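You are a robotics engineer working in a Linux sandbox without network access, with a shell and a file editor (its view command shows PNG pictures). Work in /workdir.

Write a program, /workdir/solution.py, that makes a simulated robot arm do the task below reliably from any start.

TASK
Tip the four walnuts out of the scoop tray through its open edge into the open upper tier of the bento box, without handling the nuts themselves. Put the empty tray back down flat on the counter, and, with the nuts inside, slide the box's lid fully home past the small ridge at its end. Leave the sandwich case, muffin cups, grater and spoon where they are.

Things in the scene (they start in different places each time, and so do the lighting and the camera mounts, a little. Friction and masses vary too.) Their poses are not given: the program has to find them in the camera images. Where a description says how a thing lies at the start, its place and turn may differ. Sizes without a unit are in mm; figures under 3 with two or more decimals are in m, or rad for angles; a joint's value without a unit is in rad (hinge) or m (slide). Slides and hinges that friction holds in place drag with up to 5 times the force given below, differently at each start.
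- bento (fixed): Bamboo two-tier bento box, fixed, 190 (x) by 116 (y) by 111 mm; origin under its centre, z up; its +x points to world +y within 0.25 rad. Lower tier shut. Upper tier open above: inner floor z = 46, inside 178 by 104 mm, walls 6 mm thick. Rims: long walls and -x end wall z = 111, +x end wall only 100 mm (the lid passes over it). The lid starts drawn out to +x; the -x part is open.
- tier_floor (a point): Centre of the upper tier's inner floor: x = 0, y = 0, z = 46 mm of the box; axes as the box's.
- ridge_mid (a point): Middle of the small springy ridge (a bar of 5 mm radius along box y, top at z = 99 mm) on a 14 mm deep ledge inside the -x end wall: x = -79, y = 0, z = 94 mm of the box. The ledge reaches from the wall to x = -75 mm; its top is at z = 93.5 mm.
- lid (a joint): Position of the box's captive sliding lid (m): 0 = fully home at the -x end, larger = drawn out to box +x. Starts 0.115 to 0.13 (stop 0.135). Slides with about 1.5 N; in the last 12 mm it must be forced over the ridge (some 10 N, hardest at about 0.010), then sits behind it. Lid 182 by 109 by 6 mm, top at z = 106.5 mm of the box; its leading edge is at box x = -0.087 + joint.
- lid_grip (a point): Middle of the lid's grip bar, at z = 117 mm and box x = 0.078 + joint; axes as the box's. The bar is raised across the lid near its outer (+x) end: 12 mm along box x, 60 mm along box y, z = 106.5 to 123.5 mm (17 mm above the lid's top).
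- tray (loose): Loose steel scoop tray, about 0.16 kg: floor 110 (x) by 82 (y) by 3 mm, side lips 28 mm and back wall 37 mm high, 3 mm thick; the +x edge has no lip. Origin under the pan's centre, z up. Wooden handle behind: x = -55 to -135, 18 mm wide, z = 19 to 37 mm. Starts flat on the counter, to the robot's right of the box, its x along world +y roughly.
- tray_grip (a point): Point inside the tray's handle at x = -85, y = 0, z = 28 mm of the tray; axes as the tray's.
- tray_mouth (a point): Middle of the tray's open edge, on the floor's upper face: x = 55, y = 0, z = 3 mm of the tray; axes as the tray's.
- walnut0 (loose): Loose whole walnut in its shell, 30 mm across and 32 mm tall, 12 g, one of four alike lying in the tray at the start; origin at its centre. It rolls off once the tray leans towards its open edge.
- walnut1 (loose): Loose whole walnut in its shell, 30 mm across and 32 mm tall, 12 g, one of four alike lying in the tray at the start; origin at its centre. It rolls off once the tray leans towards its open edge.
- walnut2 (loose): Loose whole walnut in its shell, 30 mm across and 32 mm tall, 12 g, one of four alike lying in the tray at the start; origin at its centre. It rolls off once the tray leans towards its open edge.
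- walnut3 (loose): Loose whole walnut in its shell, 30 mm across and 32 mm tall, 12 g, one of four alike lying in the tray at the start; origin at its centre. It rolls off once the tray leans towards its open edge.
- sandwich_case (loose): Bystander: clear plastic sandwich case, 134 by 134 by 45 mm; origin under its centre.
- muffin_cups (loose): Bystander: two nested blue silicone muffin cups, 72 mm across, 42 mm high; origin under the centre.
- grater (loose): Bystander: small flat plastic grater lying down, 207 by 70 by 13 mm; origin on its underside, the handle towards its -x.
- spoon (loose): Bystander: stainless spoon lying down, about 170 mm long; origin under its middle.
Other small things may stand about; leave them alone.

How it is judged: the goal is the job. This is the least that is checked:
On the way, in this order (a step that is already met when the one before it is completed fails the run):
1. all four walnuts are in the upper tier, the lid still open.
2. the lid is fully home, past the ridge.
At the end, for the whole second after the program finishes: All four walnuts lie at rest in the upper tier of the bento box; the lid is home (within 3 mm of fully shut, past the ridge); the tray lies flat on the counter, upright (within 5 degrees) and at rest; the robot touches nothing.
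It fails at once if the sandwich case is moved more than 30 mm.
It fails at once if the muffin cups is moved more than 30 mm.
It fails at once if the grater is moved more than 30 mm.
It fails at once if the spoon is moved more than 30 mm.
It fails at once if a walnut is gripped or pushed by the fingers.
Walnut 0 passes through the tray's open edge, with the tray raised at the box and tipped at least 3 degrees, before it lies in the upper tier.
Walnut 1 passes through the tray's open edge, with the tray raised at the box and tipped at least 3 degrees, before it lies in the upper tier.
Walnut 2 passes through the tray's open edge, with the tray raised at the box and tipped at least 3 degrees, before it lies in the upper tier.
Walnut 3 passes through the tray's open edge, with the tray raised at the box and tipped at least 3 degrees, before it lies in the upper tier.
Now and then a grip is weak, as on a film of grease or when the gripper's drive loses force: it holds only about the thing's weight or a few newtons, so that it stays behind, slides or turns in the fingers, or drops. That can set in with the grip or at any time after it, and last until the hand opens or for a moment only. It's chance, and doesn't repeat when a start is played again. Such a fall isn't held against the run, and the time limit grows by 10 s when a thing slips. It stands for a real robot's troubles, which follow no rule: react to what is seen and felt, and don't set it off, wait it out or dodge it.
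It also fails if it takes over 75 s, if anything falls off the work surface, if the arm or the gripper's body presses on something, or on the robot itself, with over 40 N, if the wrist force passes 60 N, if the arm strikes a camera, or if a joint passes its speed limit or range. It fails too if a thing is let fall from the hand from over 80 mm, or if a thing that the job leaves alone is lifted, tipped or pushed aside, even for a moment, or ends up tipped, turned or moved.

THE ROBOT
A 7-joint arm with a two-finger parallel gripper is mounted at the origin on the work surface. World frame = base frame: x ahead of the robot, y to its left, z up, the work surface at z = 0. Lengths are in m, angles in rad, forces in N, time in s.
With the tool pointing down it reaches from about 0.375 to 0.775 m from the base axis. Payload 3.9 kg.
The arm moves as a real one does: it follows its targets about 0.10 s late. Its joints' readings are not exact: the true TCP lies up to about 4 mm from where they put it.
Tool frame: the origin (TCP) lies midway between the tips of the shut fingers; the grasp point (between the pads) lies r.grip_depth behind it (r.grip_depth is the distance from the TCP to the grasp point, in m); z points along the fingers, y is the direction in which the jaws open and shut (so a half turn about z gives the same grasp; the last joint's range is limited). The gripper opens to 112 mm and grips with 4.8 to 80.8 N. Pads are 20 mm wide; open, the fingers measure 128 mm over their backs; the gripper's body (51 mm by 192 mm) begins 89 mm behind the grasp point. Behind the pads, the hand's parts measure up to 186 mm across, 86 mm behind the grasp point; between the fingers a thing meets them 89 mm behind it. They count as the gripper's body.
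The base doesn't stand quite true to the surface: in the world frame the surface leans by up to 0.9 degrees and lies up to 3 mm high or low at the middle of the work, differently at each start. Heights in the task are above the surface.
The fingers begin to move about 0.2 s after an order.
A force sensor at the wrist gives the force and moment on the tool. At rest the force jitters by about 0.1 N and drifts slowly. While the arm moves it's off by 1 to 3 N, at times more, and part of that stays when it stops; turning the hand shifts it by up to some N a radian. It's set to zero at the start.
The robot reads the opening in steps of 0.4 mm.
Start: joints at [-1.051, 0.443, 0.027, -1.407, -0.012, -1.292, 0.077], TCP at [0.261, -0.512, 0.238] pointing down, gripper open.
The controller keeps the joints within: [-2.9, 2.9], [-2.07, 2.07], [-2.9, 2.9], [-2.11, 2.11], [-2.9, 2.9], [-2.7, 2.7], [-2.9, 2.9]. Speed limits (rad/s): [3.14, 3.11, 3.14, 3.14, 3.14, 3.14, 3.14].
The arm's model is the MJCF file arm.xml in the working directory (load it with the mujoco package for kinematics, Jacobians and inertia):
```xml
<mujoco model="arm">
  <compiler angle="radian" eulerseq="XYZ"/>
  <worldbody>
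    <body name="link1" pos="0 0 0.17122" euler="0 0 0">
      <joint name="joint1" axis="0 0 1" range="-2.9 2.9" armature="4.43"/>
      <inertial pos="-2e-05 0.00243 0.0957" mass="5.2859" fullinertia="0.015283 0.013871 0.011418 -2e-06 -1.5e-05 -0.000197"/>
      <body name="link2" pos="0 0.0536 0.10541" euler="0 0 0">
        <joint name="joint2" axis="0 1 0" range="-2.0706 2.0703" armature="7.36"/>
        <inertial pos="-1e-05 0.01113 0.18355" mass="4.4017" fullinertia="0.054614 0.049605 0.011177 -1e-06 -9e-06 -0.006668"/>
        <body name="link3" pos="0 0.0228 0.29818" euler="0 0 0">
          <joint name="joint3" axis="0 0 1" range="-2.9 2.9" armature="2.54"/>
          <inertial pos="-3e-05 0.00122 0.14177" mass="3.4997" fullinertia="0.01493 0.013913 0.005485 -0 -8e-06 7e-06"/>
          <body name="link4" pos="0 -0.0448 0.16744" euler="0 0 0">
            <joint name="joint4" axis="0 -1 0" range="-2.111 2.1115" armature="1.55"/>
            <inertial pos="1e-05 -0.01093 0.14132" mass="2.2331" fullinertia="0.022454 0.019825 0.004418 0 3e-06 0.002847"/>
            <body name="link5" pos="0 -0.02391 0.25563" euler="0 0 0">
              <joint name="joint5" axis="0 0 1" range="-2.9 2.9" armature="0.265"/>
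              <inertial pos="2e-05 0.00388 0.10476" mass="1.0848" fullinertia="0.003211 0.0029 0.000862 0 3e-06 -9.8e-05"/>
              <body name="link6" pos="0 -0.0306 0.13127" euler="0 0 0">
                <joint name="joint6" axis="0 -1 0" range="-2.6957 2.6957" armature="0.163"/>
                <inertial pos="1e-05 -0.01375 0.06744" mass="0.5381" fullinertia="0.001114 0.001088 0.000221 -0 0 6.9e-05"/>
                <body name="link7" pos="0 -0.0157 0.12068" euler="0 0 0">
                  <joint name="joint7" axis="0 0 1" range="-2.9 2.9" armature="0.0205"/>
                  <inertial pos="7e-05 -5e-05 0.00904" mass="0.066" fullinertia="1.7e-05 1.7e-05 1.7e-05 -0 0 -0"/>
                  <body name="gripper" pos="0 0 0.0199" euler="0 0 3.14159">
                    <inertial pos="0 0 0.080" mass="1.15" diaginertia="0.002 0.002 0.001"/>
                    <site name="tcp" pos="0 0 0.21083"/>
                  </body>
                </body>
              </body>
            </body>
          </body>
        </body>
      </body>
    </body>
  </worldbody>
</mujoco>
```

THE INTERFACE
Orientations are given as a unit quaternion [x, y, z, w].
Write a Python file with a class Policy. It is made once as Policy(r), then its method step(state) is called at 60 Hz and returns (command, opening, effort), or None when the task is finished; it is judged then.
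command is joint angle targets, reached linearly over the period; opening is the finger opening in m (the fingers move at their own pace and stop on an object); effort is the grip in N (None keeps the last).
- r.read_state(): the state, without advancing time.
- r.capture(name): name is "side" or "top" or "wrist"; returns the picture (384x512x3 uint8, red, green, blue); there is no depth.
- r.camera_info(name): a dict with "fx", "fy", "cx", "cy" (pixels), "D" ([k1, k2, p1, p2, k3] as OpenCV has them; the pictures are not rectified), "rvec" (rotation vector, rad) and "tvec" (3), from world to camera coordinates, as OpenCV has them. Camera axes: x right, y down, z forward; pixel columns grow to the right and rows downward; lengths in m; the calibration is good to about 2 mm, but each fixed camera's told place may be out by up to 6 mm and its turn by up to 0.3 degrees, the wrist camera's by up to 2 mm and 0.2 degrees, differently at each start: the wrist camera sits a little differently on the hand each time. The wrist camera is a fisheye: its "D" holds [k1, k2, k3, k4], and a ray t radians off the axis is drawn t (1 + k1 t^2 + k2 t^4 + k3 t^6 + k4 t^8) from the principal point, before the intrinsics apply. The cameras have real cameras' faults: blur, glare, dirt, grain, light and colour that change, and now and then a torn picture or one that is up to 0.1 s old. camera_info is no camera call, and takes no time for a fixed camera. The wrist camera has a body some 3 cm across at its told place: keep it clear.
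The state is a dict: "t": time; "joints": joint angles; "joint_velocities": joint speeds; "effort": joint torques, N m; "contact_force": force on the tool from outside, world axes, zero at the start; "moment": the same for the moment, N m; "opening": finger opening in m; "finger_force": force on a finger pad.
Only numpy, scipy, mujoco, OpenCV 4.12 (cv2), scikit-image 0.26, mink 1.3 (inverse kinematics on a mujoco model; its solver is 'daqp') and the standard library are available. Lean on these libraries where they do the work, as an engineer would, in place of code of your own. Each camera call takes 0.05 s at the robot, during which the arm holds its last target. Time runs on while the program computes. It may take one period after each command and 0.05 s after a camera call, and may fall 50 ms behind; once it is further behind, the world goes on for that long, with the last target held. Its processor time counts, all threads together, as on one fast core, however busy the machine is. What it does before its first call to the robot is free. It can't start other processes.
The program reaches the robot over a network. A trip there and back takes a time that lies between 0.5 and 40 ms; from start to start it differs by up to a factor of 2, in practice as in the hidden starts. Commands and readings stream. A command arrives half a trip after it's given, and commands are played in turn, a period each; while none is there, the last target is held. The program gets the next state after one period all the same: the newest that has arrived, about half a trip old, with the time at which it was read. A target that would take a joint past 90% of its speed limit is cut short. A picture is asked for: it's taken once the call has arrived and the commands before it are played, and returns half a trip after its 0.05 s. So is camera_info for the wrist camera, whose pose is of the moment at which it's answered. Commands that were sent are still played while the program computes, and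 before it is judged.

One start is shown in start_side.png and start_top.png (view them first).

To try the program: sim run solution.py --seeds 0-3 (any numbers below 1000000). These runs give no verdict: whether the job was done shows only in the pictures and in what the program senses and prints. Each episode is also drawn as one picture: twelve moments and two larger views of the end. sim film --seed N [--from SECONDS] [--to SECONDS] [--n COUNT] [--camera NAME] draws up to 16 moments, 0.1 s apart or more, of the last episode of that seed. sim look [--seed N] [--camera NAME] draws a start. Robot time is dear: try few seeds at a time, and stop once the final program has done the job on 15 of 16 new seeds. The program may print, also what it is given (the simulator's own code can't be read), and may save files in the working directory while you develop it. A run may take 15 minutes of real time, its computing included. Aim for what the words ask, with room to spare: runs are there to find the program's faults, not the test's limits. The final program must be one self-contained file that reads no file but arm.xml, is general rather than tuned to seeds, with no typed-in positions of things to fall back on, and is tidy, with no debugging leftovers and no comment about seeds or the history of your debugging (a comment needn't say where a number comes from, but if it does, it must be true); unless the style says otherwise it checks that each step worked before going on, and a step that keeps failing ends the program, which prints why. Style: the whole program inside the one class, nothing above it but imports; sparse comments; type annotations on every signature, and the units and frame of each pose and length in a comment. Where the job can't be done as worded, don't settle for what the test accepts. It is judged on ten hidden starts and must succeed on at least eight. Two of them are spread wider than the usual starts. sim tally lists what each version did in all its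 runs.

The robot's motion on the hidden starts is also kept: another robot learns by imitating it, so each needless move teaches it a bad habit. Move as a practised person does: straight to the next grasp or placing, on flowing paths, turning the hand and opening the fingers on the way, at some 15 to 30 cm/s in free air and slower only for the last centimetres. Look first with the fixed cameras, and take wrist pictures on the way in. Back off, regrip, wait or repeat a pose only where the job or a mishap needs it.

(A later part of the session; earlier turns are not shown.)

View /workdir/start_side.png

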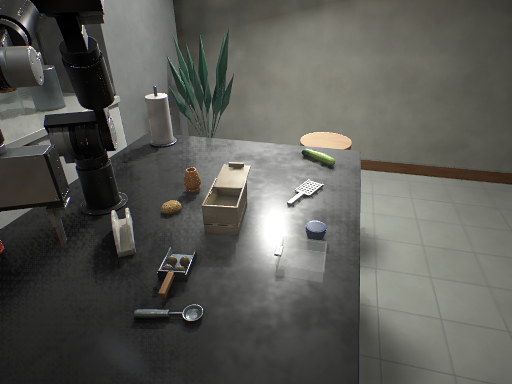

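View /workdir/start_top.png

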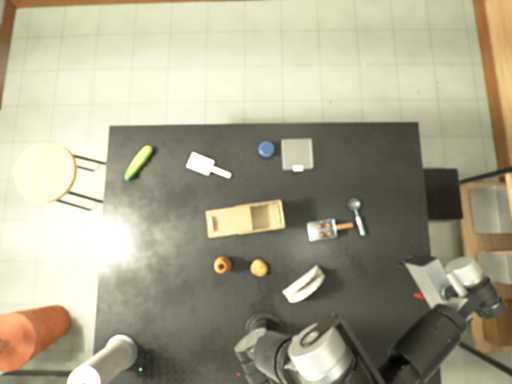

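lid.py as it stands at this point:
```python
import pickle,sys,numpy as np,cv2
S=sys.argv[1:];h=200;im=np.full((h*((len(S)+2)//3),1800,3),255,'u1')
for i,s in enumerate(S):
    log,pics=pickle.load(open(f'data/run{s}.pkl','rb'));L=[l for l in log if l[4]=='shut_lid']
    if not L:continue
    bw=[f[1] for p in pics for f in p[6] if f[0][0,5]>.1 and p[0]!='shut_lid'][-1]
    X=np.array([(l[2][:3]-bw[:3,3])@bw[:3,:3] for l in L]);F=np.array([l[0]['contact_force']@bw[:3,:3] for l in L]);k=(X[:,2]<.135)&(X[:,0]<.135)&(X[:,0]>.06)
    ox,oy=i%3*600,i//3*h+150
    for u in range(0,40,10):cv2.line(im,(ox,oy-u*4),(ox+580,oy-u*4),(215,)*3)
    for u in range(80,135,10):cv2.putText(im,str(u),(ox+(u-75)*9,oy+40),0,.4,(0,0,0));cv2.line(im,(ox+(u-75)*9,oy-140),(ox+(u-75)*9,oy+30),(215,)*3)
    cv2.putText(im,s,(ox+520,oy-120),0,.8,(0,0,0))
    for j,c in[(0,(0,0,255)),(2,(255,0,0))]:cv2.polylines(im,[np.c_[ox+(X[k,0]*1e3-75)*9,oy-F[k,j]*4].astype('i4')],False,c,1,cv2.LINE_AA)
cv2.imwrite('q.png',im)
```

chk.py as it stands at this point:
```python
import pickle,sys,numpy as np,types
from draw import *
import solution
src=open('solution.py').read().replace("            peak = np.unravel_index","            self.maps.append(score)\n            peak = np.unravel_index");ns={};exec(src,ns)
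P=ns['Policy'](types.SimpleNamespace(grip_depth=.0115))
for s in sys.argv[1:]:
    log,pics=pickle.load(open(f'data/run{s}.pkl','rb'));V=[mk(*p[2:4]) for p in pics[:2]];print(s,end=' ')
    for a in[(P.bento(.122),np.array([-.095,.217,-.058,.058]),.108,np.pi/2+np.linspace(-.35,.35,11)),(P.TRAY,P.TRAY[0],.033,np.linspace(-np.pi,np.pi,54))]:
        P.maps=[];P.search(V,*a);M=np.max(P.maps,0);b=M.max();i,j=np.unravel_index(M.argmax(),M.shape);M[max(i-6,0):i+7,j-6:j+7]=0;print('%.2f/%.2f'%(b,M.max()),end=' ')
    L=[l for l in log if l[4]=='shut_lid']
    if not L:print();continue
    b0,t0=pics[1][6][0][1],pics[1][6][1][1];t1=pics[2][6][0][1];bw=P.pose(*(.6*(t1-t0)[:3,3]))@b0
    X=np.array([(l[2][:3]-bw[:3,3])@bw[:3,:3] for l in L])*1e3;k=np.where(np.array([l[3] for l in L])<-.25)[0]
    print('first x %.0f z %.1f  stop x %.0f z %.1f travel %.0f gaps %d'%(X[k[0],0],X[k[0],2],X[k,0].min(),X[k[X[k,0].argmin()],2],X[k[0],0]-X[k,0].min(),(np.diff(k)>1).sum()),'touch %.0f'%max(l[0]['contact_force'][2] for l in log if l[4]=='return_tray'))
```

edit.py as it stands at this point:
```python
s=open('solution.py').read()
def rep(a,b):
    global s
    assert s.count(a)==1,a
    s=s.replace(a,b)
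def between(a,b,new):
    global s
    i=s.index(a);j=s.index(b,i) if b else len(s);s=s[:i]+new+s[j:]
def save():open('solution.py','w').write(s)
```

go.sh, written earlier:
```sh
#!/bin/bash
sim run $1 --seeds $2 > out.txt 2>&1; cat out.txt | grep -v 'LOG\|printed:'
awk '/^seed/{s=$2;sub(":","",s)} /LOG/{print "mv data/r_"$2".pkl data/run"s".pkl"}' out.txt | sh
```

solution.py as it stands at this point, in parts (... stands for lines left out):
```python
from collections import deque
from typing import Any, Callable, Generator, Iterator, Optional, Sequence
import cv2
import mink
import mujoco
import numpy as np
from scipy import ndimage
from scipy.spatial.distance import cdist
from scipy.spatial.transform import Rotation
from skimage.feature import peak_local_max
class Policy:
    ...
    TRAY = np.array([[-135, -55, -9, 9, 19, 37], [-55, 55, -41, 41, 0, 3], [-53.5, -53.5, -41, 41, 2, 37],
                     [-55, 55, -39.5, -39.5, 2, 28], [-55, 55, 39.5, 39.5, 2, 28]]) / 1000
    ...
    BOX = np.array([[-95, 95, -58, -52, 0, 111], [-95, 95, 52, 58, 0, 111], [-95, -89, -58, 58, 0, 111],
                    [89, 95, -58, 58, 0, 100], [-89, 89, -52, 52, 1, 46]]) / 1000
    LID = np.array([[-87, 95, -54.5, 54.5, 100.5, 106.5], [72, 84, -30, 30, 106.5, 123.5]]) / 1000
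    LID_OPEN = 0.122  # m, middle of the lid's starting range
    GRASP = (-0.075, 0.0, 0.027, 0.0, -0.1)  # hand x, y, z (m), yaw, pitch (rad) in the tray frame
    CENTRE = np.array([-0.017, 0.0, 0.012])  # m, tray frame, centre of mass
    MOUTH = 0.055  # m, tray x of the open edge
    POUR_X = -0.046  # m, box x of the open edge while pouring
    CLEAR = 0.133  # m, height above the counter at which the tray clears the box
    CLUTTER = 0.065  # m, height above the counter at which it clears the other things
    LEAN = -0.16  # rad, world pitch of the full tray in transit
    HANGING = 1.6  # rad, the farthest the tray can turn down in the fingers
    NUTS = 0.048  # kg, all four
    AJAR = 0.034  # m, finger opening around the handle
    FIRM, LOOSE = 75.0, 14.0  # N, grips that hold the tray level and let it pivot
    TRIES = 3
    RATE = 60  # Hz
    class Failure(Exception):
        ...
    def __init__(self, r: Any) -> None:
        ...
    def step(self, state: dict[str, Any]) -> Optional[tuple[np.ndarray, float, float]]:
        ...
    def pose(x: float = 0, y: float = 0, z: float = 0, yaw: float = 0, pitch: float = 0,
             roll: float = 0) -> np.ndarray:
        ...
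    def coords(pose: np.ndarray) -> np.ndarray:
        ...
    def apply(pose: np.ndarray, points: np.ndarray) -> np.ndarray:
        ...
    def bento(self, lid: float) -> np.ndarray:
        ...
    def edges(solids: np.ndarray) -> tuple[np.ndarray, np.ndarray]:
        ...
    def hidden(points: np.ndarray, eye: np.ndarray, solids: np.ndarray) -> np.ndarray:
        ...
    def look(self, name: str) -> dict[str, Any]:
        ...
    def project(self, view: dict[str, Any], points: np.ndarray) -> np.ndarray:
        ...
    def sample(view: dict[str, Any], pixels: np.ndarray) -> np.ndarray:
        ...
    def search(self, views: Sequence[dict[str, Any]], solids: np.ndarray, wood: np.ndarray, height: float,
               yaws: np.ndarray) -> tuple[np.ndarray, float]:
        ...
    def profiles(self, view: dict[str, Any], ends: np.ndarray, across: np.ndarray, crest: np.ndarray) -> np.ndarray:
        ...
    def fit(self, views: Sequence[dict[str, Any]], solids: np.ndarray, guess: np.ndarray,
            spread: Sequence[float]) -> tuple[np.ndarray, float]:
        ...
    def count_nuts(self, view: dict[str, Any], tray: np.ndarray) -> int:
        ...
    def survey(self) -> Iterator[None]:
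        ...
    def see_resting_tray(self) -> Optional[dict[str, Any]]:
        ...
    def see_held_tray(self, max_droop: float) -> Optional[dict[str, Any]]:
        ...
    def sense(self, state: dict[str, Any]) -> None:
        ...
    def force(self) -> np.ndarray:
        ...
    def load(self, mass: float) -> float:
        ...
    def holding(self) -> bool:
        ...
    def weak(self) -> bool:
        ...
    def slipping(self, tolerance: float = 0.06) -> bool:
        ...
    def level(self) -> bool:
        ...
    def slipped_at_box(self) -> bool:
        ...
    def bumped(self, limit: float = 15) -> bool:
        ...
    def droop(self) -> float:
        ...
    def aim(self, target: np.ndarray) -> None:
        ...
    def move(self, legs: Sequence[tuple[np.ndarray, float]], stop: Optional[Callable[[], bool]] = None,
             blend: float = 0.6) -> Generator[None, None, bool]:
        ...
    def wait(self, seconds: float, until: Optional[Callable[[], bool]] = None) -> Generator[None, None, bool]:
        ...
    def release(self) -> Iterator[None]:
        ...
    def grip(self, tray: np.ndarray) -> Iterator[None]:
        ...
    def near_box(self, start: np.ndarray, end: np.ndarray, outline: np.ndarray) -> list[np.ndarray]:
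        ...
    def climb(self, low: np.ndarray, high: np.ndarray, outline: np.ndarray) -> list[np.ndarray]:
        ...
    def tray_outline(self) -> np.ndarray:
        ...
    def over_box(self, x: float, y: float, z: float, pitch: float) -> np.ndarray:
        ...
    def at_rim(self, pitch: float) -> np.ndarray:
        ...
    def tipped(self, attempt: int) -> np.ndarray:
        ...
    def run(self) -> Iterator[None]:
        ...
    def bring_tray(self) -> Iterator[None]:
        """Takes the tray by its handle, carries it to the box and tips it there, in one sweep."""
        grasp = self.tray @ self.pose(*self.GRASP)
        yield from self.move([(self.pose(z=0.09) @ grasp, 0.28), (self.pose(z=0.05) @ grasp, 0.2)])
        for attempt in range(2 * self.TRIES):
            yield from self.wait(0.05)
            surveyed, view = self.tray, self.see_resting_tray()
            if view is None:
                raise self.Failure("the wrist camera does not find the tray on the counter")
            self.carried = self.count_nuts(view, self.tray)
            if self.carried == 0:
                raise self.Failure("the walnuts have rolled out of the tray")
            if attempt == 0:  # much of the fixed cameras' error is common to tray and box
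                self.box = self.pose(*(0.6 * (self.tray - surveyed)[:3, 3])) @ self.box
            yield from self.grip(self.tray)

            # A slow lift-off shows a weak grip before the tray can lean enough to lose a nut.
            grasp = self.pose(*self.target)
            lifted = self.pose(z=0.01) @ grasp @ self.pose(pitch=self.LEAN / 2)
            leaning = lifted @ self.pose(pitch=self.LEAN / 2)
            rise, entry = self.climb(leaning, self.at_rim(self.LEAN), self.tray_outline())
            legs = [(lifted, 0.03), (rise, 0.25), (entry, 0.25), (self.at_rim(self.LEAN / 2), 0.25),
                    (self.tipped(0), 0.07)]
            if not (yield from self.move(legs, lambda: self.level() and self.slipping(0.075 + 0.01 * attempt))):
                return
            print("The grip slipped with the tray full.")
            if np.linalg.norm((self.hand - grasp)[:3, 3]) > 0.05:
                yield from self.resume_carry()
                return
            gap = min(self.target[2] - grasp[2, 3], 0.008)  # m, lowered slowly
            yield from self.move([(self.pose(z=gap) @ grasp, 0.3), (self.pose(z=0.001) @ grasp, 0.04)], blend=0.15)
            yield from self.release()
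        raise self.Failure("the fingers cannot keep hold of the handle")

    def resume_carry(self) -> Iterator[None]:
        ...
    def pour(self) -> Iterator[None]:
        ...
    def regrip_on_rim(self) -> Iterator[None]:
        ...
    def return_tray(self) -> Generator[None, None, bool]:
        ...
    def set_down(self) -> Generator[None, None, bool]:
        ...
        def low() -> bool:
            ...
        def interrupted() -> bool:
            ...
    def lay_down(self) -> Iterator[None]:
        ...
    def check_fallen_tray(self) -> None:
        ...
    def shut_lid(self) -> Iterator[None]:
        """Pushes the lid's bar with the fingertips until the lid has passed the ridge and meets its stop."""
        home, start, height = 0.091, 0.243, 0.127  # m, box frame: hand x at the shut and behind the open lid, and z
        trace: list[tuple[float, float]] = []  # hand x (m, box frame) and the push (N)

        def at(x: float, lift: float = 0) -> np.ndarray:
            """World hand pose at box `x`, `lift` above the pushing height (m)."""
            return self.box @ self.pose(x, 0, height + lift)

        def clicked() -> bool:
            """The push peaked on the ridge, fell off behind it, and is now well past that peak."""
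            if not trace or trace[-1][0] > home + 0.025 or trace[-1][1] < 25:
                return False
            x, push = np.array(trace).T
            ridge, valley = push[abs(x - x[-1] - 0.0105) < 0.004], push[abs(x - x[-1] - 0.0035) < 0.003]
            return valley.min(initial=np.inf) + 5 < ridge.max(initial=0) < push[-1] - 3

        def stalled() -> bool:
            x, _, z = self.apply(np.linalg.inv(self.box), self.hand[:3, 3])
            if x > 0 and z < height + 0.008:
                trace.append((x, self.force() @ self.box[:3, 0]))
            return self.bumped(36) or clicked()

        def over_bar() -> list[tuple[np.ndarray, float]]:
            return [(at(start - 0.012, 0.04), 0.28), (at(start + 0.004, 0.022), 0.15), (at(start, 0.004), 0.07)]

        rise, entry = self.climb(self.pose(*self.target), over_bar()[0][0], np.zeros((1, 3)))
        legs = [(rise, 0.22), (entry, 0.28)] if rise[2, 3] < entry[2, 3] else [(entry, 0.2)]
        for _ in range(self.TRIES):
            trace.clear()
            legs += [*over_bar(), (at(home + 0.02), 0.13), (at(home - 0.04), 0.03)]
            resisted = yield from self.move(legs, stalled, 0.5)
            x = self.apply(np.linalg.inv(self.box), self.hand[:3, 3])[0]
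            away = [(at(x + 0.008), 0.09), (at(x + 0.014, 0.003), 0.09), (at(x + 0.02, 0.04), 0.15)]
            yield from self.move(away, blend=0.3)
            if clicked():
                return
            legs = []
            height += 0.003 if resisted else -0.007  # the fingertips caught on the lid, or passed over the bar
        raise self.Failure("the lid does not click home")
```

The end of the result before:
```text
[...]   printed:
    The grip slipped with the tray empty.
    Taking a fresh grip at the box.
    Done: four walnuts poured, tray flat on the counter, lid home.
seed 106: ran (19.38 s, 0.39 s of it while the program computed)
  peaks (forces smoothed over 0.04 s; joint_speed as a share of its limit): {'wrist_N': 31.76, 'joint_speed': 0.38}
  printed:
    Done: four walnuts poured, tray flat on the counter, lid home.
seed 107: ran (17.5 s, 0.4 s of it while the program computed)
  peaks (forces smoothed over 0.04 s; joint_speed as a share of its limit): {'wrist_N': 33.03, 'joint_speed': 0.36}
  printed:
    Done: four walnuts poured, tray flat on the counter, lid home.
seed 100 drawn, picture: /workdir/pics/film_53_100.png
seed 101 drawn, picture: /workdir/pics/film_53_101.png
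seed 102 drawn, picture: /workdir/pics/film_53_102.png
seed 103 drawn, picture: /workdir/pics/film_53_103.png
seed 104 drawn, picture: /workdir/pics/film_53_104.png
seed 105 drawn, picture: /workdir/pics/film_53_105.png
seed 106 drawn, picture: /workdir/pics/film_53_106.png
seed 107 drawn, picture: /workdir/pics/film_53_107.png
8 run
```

```bash
cd /workdir; sim run solution.py --seeds 108-115 | grep -v 'printed\|drawn'; python - <<'E'
import cv2,glob,numpy as np
T=[];U=[]
for s in range(100,116):
    f=cv2.imread(glob.glob(f'pics/film_*_{s}.png')[-1]);im=cv2.resize(f[820:1020,770:1070],None,fx=1.7,fy=1.7,interpolation=cv2.INTER_CUBIC);cv2.putText(im,str(s),(5,25),0,.8,(0,255,255),2);T.append(im)
cv2.imwrite('a.png',np.vstack([np.hstack(T[i:i+4]) for i in range(0,16,4)]))
E
```

View /workdir/a.png

View /workdir/pics/film_53_105.png

```text
seed 108: ran (17.9 s, 0.42 s of it while the program computed)
  peaks (forces smoothed over 0.04 s; joint_speed as a share of its limit): {'wrist_N': 33.83, 'joint_speed': 0.38}
    Done: four walnuts poured, tray flat on the counter, lid home.
seed 109: ran (30.31 s, 0.42 s of it while the program computed)
  peaks (forces smoothed over 0.04 s; joint_speed as a share of its limit): {'wrist_N': 41.49, 'joint_speed': 0.38}
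    Stopped: the lid does not click home
seed 110: ran (18.63 s, 0.71 s of it while the program computed)
  peaks (forces smoothed over 0.04 s; joint_speed as a share of its limit): {'wrist_N': 31.94, 'joint_speed': 0.34}
    Done: four walnuts poured, tray flat on the counter, lid home.
seed 111: ran (18.82 s, 0.42 s of it while the program computed)
  peaks (forces smoothed over 0.04 s; joint_speed as a share of its limit): {'wrist_N': 31.89, 'joint_speed': 0.35}
    Done: four walnuts poured, tray flat on the counter, lid home.
seed 112: ran (18.97 s, 0.4 s of it while the program computed)
  peaks (forces smoothed over 0.04 s; joint_speed as a share of its limit): {'wrist_N': 31.26, 'joint_speed': 0.38}
    Done: four walnuts poured, tray flat on the counter, lid home.
seed 113: ran (17.9 s, 0.4 s of it while the program computed)
  peaks (forces smoothed over 0.04 s; joint_speed as a share of its limit): {'wrist_N': 33.45, 'joint_speed': 0.34}
    Done: four walnuts poured, tray flat on the counter, lid home.
seed 114: ran (18.24 s, 0.37 s of it while the program computed)
  peaks (forces smoothed over 0.04 s; joint_speed as a share of its limit): {'wrist_N': 32.05, 'joint_speed': 0.38}
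    Done: four walnuts poured, tray flat on the counter, lid home.
seed 115: ran (17.82 s, 0.39 s of it while the program computed)
  peaks (forces smoothed over 0.04 s; joint_speed as a share of its limit): {'wrist_N': 34.11, 'joint_speed': 0.38}
    Done: four walnuts poured, tray flat on the counter, lid home.
8 run
```

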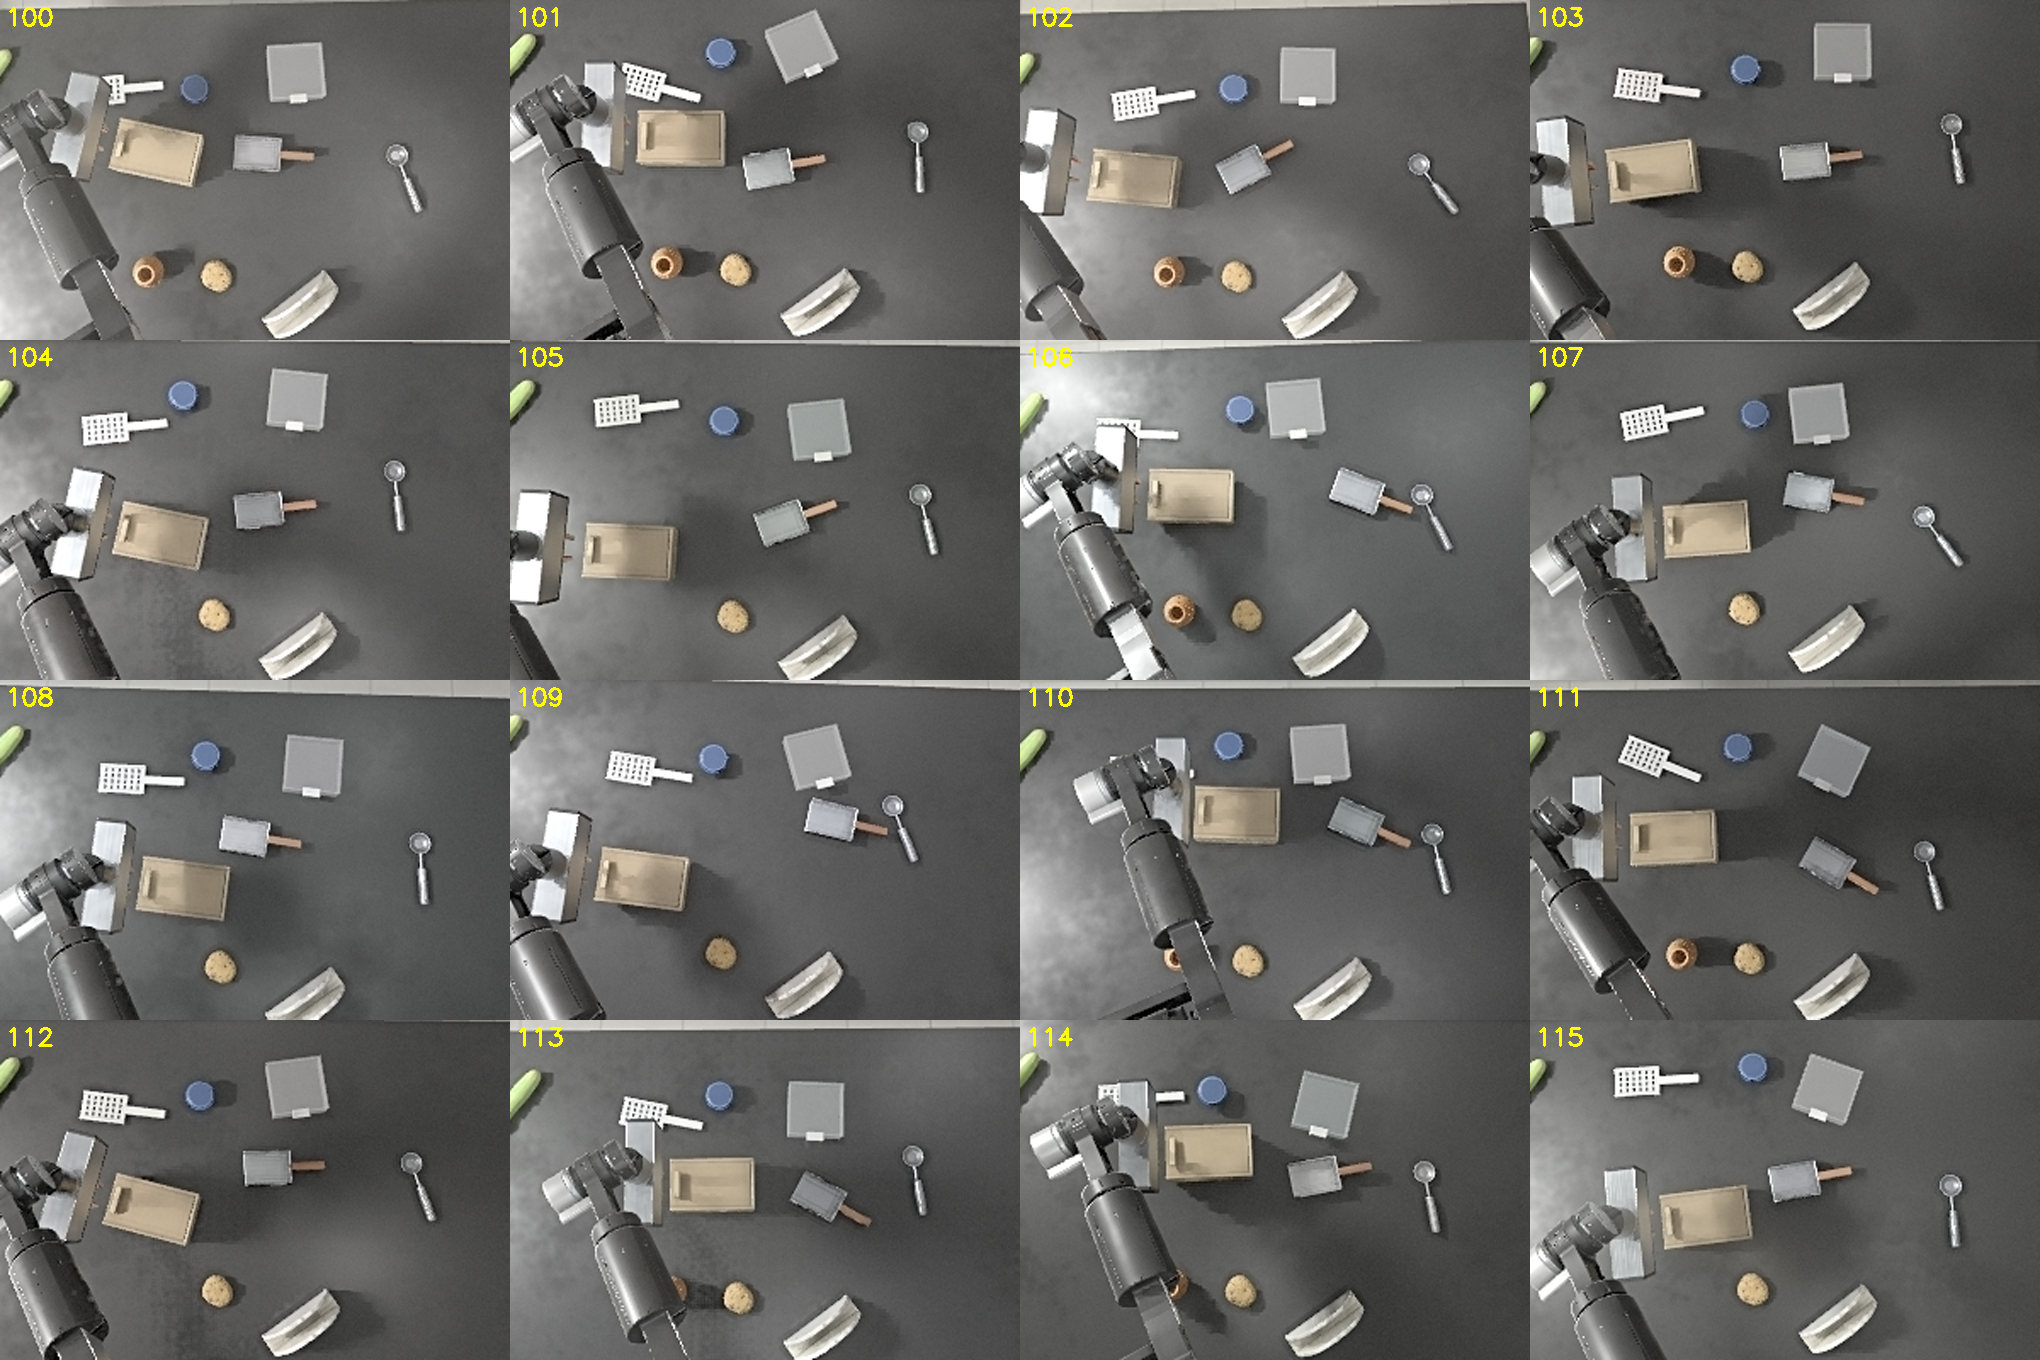

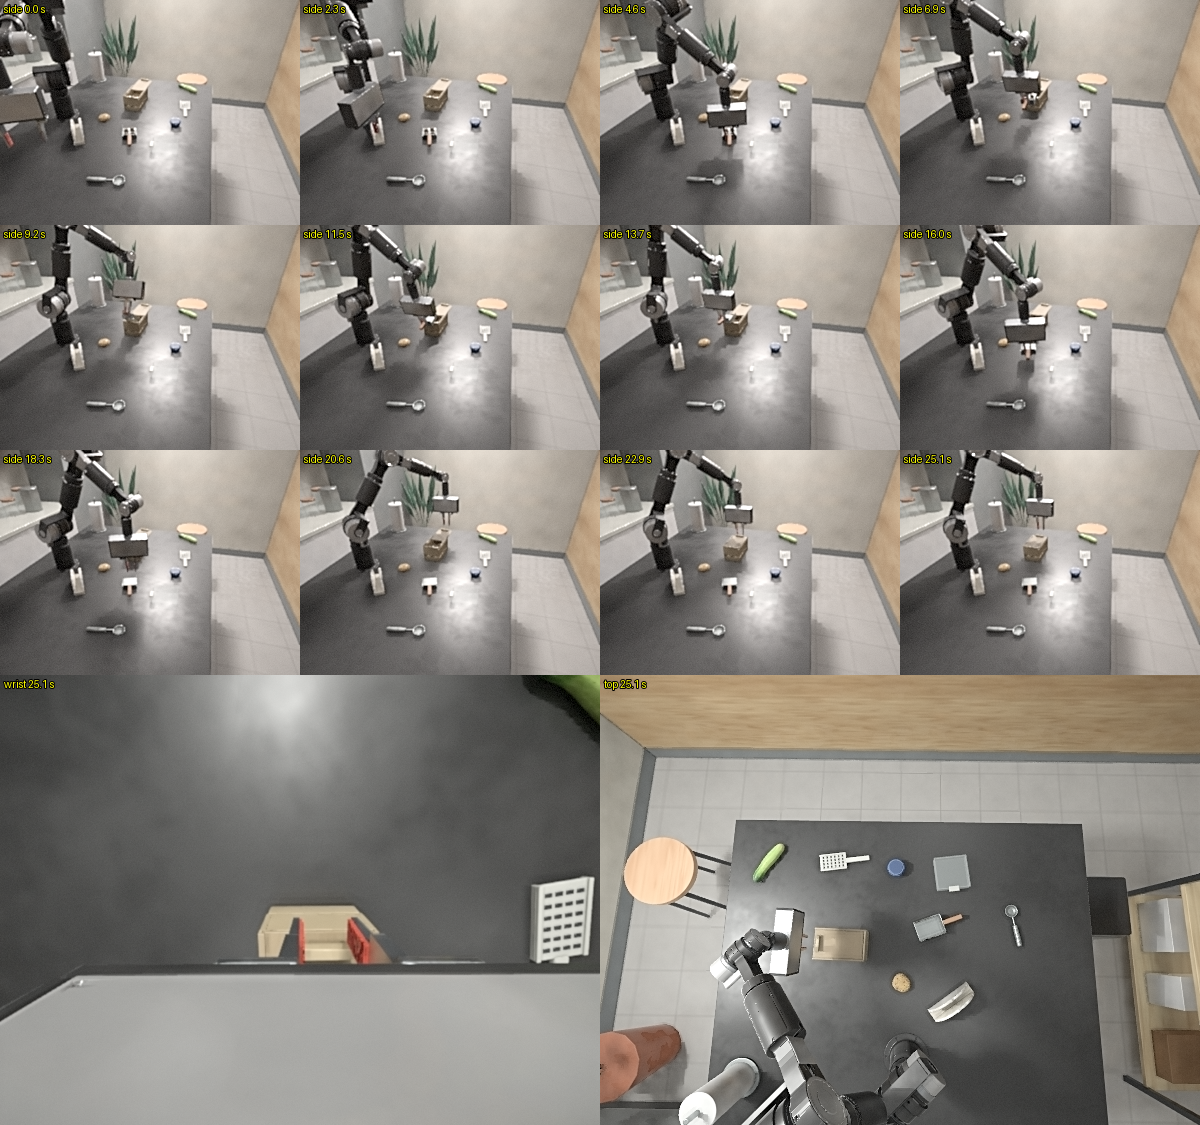

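```bash
cd /workdir; sim film --seed 109 --from 15 --to 19.5 --n 16 --camera wrist; cat solution.py devtail.py > dev.py; ./go.sh dev.py 109; sed -i 's/X\[:,2\]<.135/X[:,2]<.145/' lid.py; python lid.py 109; python chk.py 109; python plot.py 109 14 20
```

View /workdir/q.png

View /workdir/pics/part_3_109.png

```text
picture: /workdir/pics/part_3_109.png
seed 109: ran (20.12 s, 0.41 s of it while the program computed)
  peaks (forces smoothed over 0.04 s; joint_speed as a share of its limit): {'wrist_N': 31.63, 'joint_speed': 0.38}
    search 0.71 search 0.64 nuts 4 nuts 0 Done: four walnuts poured, tray flat on the counter, lid home.
    {'bring_tray': 0.0, 'pour': 8.0, 'return_tray': 8.2, 'shut_lid': 11.9}
    0.0 side box  1.09 2 [ 0.4397  0.1994 -0.      1.4635 -0.    ] d [-4. -6. -0. 33. -0.]
    0.0 side tray 0.37 2 [ 0.585  -0.2445  0.      1.3618 -0.    ] d [-14.   6.   0.  24.  -0.]
    2.8 wrist tray 0.51 1 [ 0.5924 -0.2373  0.006   1.3491 -0.    ] d [  9.  -6.   6. -13.   0.]
    8.2 wrist tray 0.56 1 [0.4288 0.0582 0.2042 1.4499 0.537 ] d [ -1.  -1.   1. -11.  18.]
    11.9 wrist tray 0.47 1 [ 0.5938 -0.238   0.0075  1.3283 -0.    ] d [ -0.  -2.   2. -21.  -0.]
seed 109 drawn, picture: /workdir/pics/film_62_109.png
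1 run
109 0.71/0.62 0.64/0.52 first x 211 z 127.2  stop x 87 z 127.9 travel 123 gaps 0 touch 2
```

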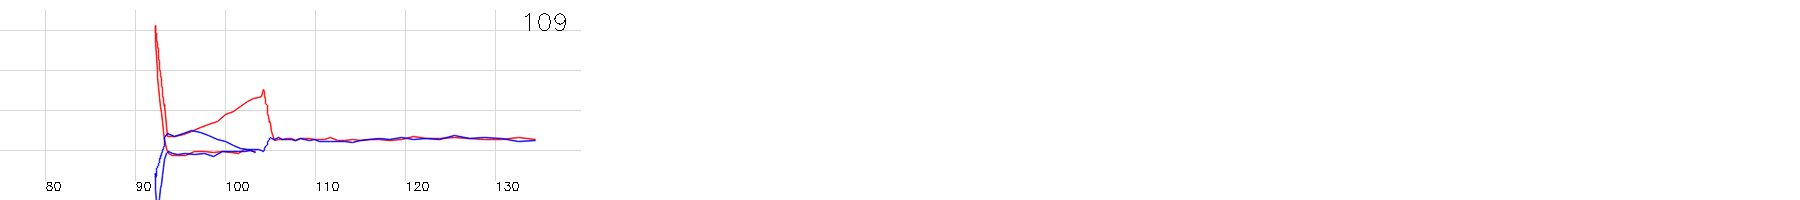

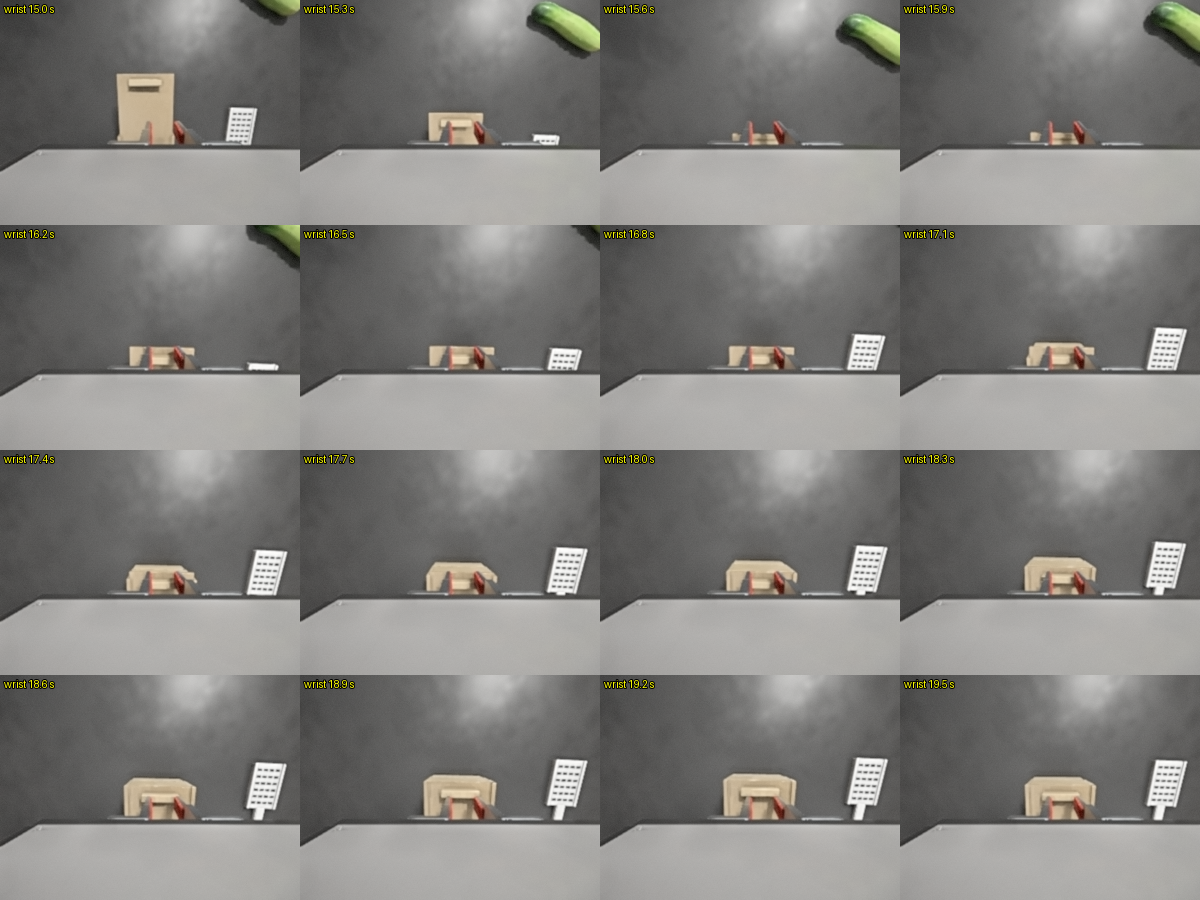

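```bash
cd /workdir; python - <<'E'
from edit import *
rep("0.091, 0.243, 0.127","0.091, 0.243, 0.125")
rep("(0.6 * (self.tray - surveyed)[:3, 3])","((self.tray - surveyed)[:3, 3] * [0.6, 0.6, 0.2])")
rep('''        def clicked() -> bool:
            """The push peaked on the ridge, fell off behind it, and is now well past that peak."""''','''        def shut() -> bool:
            """Near home, the push rose again after the ridge's peak and dip, or far exceeds any such peak."""''')
rep("return valley.min(initial=np.inf) + 5 <","return push[-1] > 31 or valley.min(initial=np.inf) + 5 <")
rep("self.bumped(36) or clicked()","self.bumped(38) or shut()")
rep("if clicked():","if shut():")
rep("the lid does not click home","the lid does not go home")
save()
E
sim run solution.py --seeds 200-207 | grep -v 'printed\|drawn'
```

```text
seed 200: ran (17.99 s, 0.42 s of it while the program computed)
  peaks (forces smoothed over 0.04 s; joint_speed as a share of its limit): {'wrist_N': 30.78, 'joint_speed': 0.28}
    Done: four walnuts poured, tray flat on the counter, lid home.
seed 201: ran (18.49 s, 0.4 s of it while the program computed)
  peaks (forces smoothed over 0.04 s; joint_speed as a share of its limit): {'wrist_N': 31.31, 'joint_speed': 0.39}
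    Done: four walnuts poured, tray flat on the counter, lid home.
seed 202: ran (17.97 s, 0.39 s of it while the program computed)
  peaks (forces smoothed over 0.04 s; joint_speed as a share of its limit): {'wrist_N': 32.57, 'joint_speed': 0.29}
    Done: four walnuts poured, tray flat on the counter, lid home.
seed 203: ran (18.94 s, 0.35 s of it while the program computed)
  peaks (forces smoothed over 0.04 s; joint_speed as a share of its limit): {'wrist_N': 29.53, 'joint_speed': 0.32}
    Done: four walnuts poured, tray flat on the counter, lid home.
seed 204: ran (19.87 s, 0.35 s of it while the program computed)
  peaks (forces smoothed over 0.04 s; joint_speed as a share of its limit): {'wrist_N': 32.48, 'joint_speed': 0.39}
    Done: four walnuts poured, tray flat on the counter, lid home.
seed 205: ran (18.29 s, 0.39 s of it while the program computed)
  peaks (forces smoothed over 0.04 s; joint_speed as a share of its limit): {'wrist_N': 31.32, 'joint_speed': 0.3}
    Done: four walnuts poured, tray flat on the counter, lid home.
seed 206: ran (18.58 s, 0.37 s of it while the program computed)
  peaks (forces smoothed over 0.04 s; joint_speed as a share of its limit): {'wrist_N': 32.23, 'joint_speed': 0.37}
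    Done: four walnuts poured, tray flat on the counter, lid home.
seed 207: ran (18.87 s, 0.39 s of it while the program computed)
  peaks (forces smoothed over 0.04 s; joint_speed as a share of its limit): {'wrist_N': 32.37, 'joint_speed': 0.39}
    Done: four walnuts poured, tray flat on the counter, lid home.
8 run
```

```bash
cd /workdir; sim run solution.py --seeds 208-215 | grep -v 'printed\|drawn'; python - <<'E'
import cv2,glob,numpy as np
T=[]
for s in range(200,216):
    f=cv2.imread(glob.glob(f'pics/film_*_{s}.png')[-1]);im=cv2.resize(f[820:1020,770:1070],None,fx=1.7,fy=1.7,interpolation=cv2.INTER_CUBIC);cv2.putText(im,str(s),(5,25),0,.8,(0,255,255),2);T.append(im)
cv2.imwrite('a.png',np.vstack([np.hstack(T[i:i+4]) for i in range(0,16,4)]))
E
sim tally | tail -30
```

View /workdir/a.png

```text
seed 208: ran (19.74 s, 0.33 s of it while the program computed)
  peaks (forces smoothed over 0.04 s; joint_speed as a share of its limit): {'wrist_N': 30.51, 'joint_speed': 0.29}
    Done: four walnuts poured, tray flat on the counter, lid home.
seed 209: ran (19.79 s, 0.33 s of it while the program computed)
  peaks (forces smoothed over 0.04 s; joint_speed as a share of its limit): {'wrist_N': 31.84, 'joint_speed': 0.31}
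    Done: four walnuts poured, tray flat on the counter, lid home.
seed 210: ran (20.21 s, 0.37 s of it while the program computed)
  peaks (forces smoothed over 0.04 s; joint_speed as a share of its limit): {'wrist_N': 32.32, 'joint_speed': 0.41}
    Done: four walnuts poured, tray flat on the counter, lid home.
seed 211: ran (20.52 s, 0.33 s of it while the program computed)
  peaks (forces smoothed over 0.04 s; joint_speed as a share of its limit): {'wrist_N': 33.15, 'joint_speed': 0.32}
    The grip slipped with the tray full.
    Done: four walnuts poured, tray flat on the counter, lid home.
seed 212: ran (23.17 s, 0.46 s of it while the program computed)
  peaks (forces smoothed over 0.04 s; joint_speed as a share of its limit): {'wrist_N': 31.97, 'joint_speed': 0.32}
    The grip slipped with the tray empty.
    Taking a fresh grip at the box.
    Done: four walnuts poured, tray flat on the counter, lid home.
seed 213: ran (18.23 s, 0.34 s of it while the program computed)
  peaks (forces smoothed over 0.04 s; joint_speed as a share of its limit): {'wrist_N': 32.85, 'joint_speed': 0.26}
    Done: four walnuts poured, tray flat on the counter, lid home.
seed 214: ran (19.3 s, 0.43 s of it while the program computed)
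  peaks (forces smoothed over 0.04 s; joint_speed as a share of its limit): {'wrist_N': 32.87, 'joint_speed': 0.39}
    Done: four walnuts poured, tray flat on the counter, lid home.
seed 215: ran (18.33 s, 0.31 s of it while the program computed)
  peaks (forces smoothed over 0.04 s; joint_speed as a share of its limit): {'wrist_N': 31.23, 'joint_speed': 0.35}
    Done: four walnuts poured, tray flat on the counter, lid home.
8 run
versions 1-7: 36 runs
version 8, inj15.py: 1 runs, on seeds 15; peak wrist force 36 N, highest fall 50 mm, largest shift of a thing to be left alone 0 mm
version 9, inj0.py: 1 runs, on seeds 0; peak wrist force 36 N, highest fall 44 mm, largest shift of a thing to be left alone 0 mm
version 10, inj16.py: 1 runs, on seeds 16; peak wrist force 7 N, highest fall 69 mm, largest shift of a thing to be left alone 0 mm
version 11, inj16.py: 1 runs, on seeds 16; peak wrist force 0 N, highest fall 0 mm, largest shift of a thing to be left alone 0 mm
version 12, inj17.py: 1 runs, on seeds 17; peak wrist force 0 N, highest fall 0 mm, largest shift of a thing to be left alone 0 mm
version 13, inj18.py: 1 runs, on seeds 18; peak wrist force 0 N, highest fall 0 mm, largest shift of a thing to be left alone 0 mm
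version 14, inj16.py: 1 runs, on seeds 16; peak wrist force 31 N, highest fall 40 mm, largest shift of a thing to be left alone 0 mm
version 15, inj17.py: 1 runs, on seeds 17; peak wrist force 32 N, highest fall 57 mm, largest shift of a thing to be left alone 0 mm
version 16, inj18.py: 1 runs, on seeds 18; peak wrist force 8 N, highest fall 2 mm, largest shift of a thing to be left alone 0 mm
version 17, solution.py: 16 runs, on seeds 100-115; peak wrist force 42 N, highest fall 61 mm, largest shift of a thing to be left alone 0 mm
version 18, dev.py: 1 runs, on seeds 109; peak wrist force 32 N, highest fall 50 mm, largest shift of a thing to be left alone 0 mm
version 19, solution.py as it stands: 16 runs, on seeds 200-215; peak wrist force 33 N, highest fall 59 mm, largest shift of a thing to be left alone 0 mm
```

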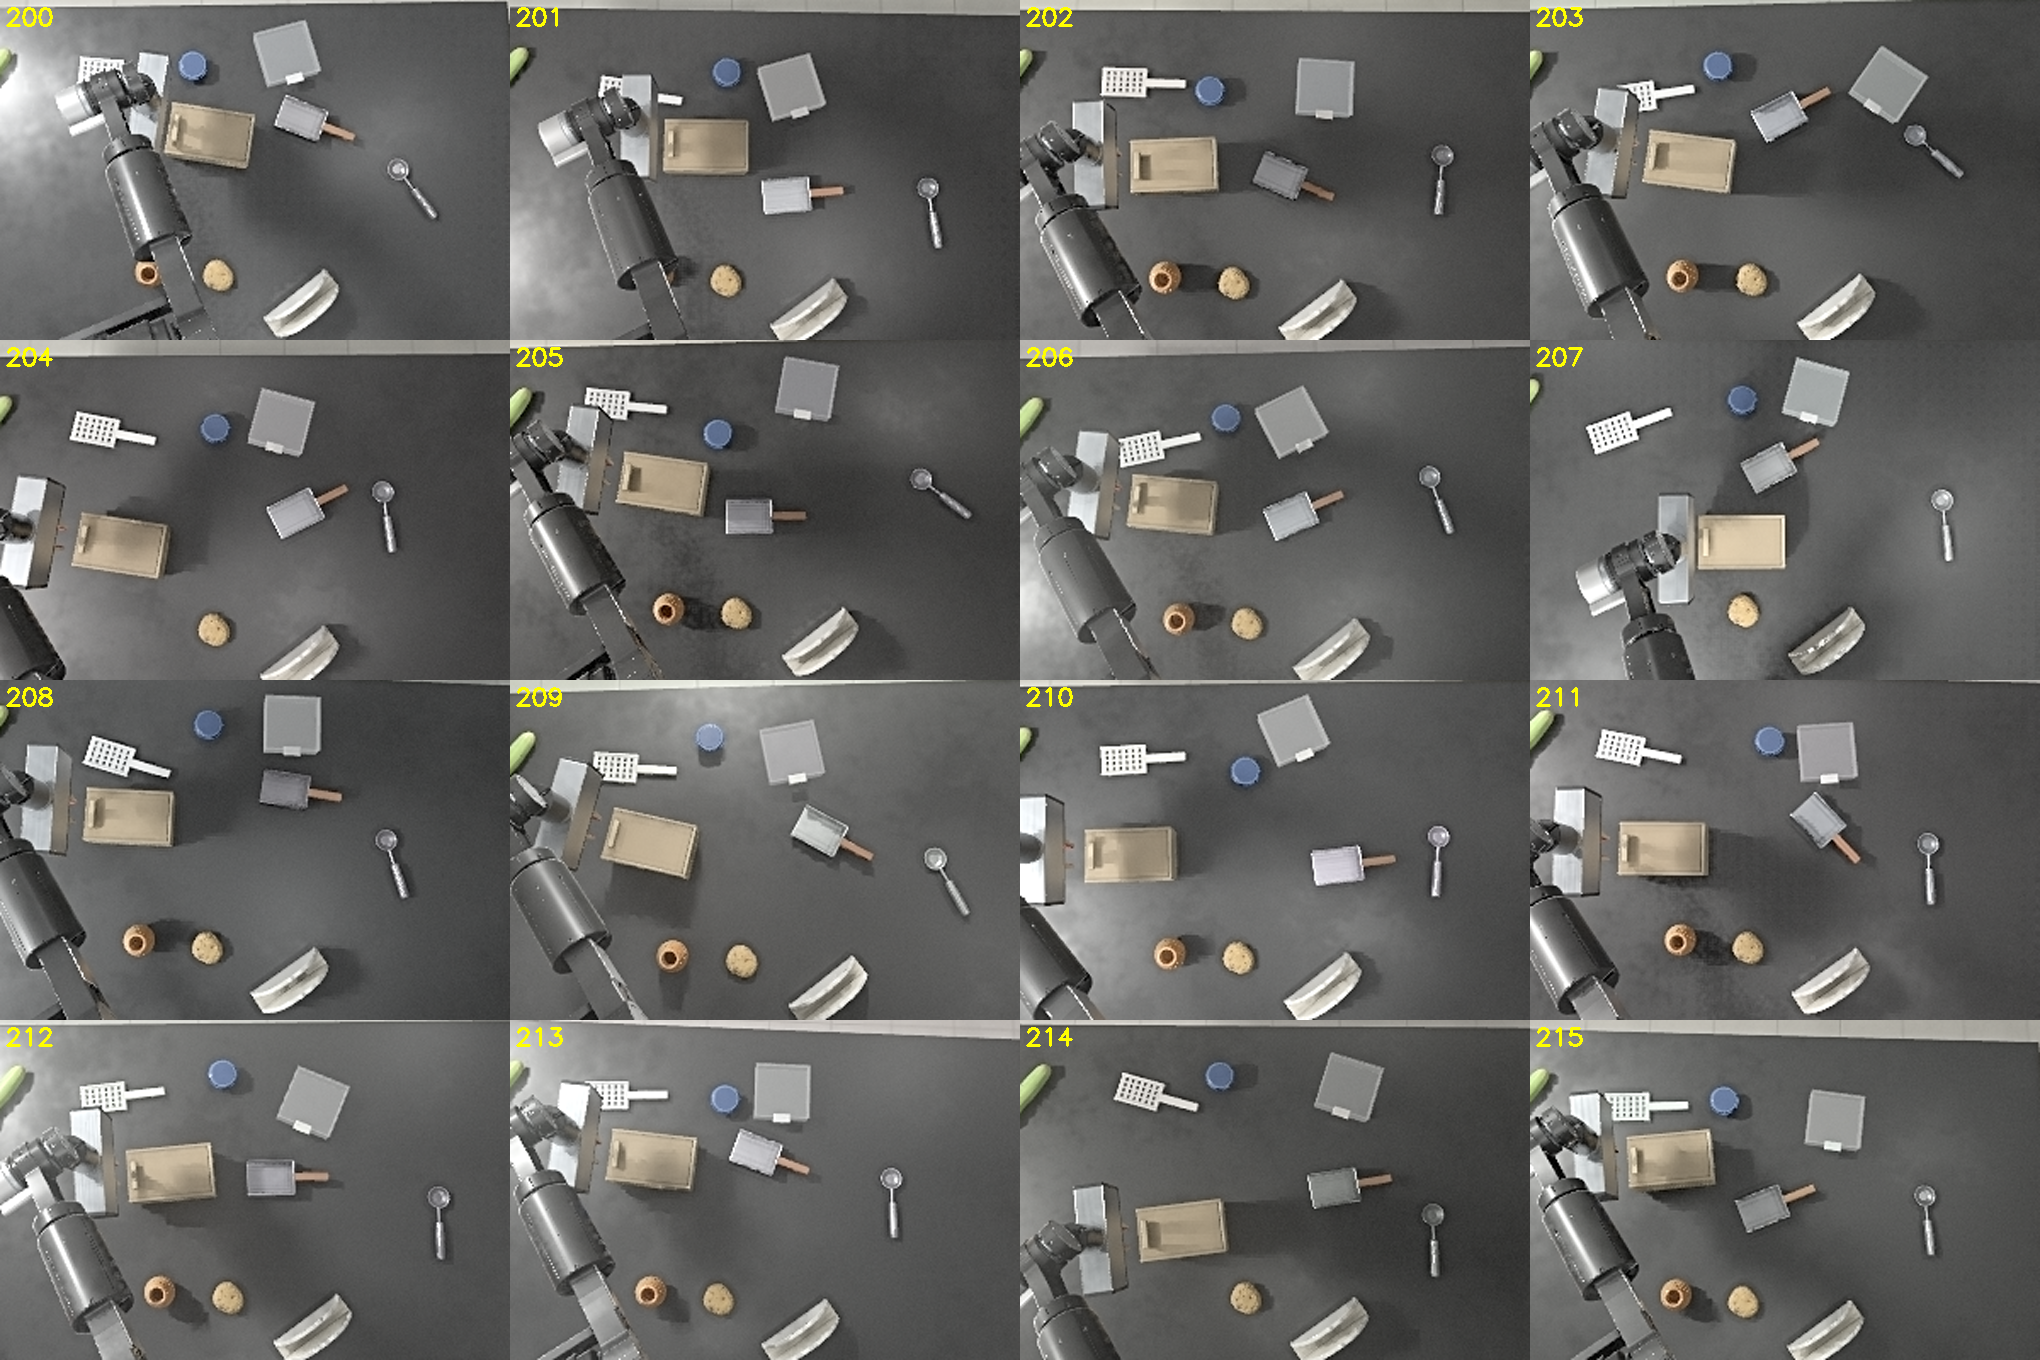

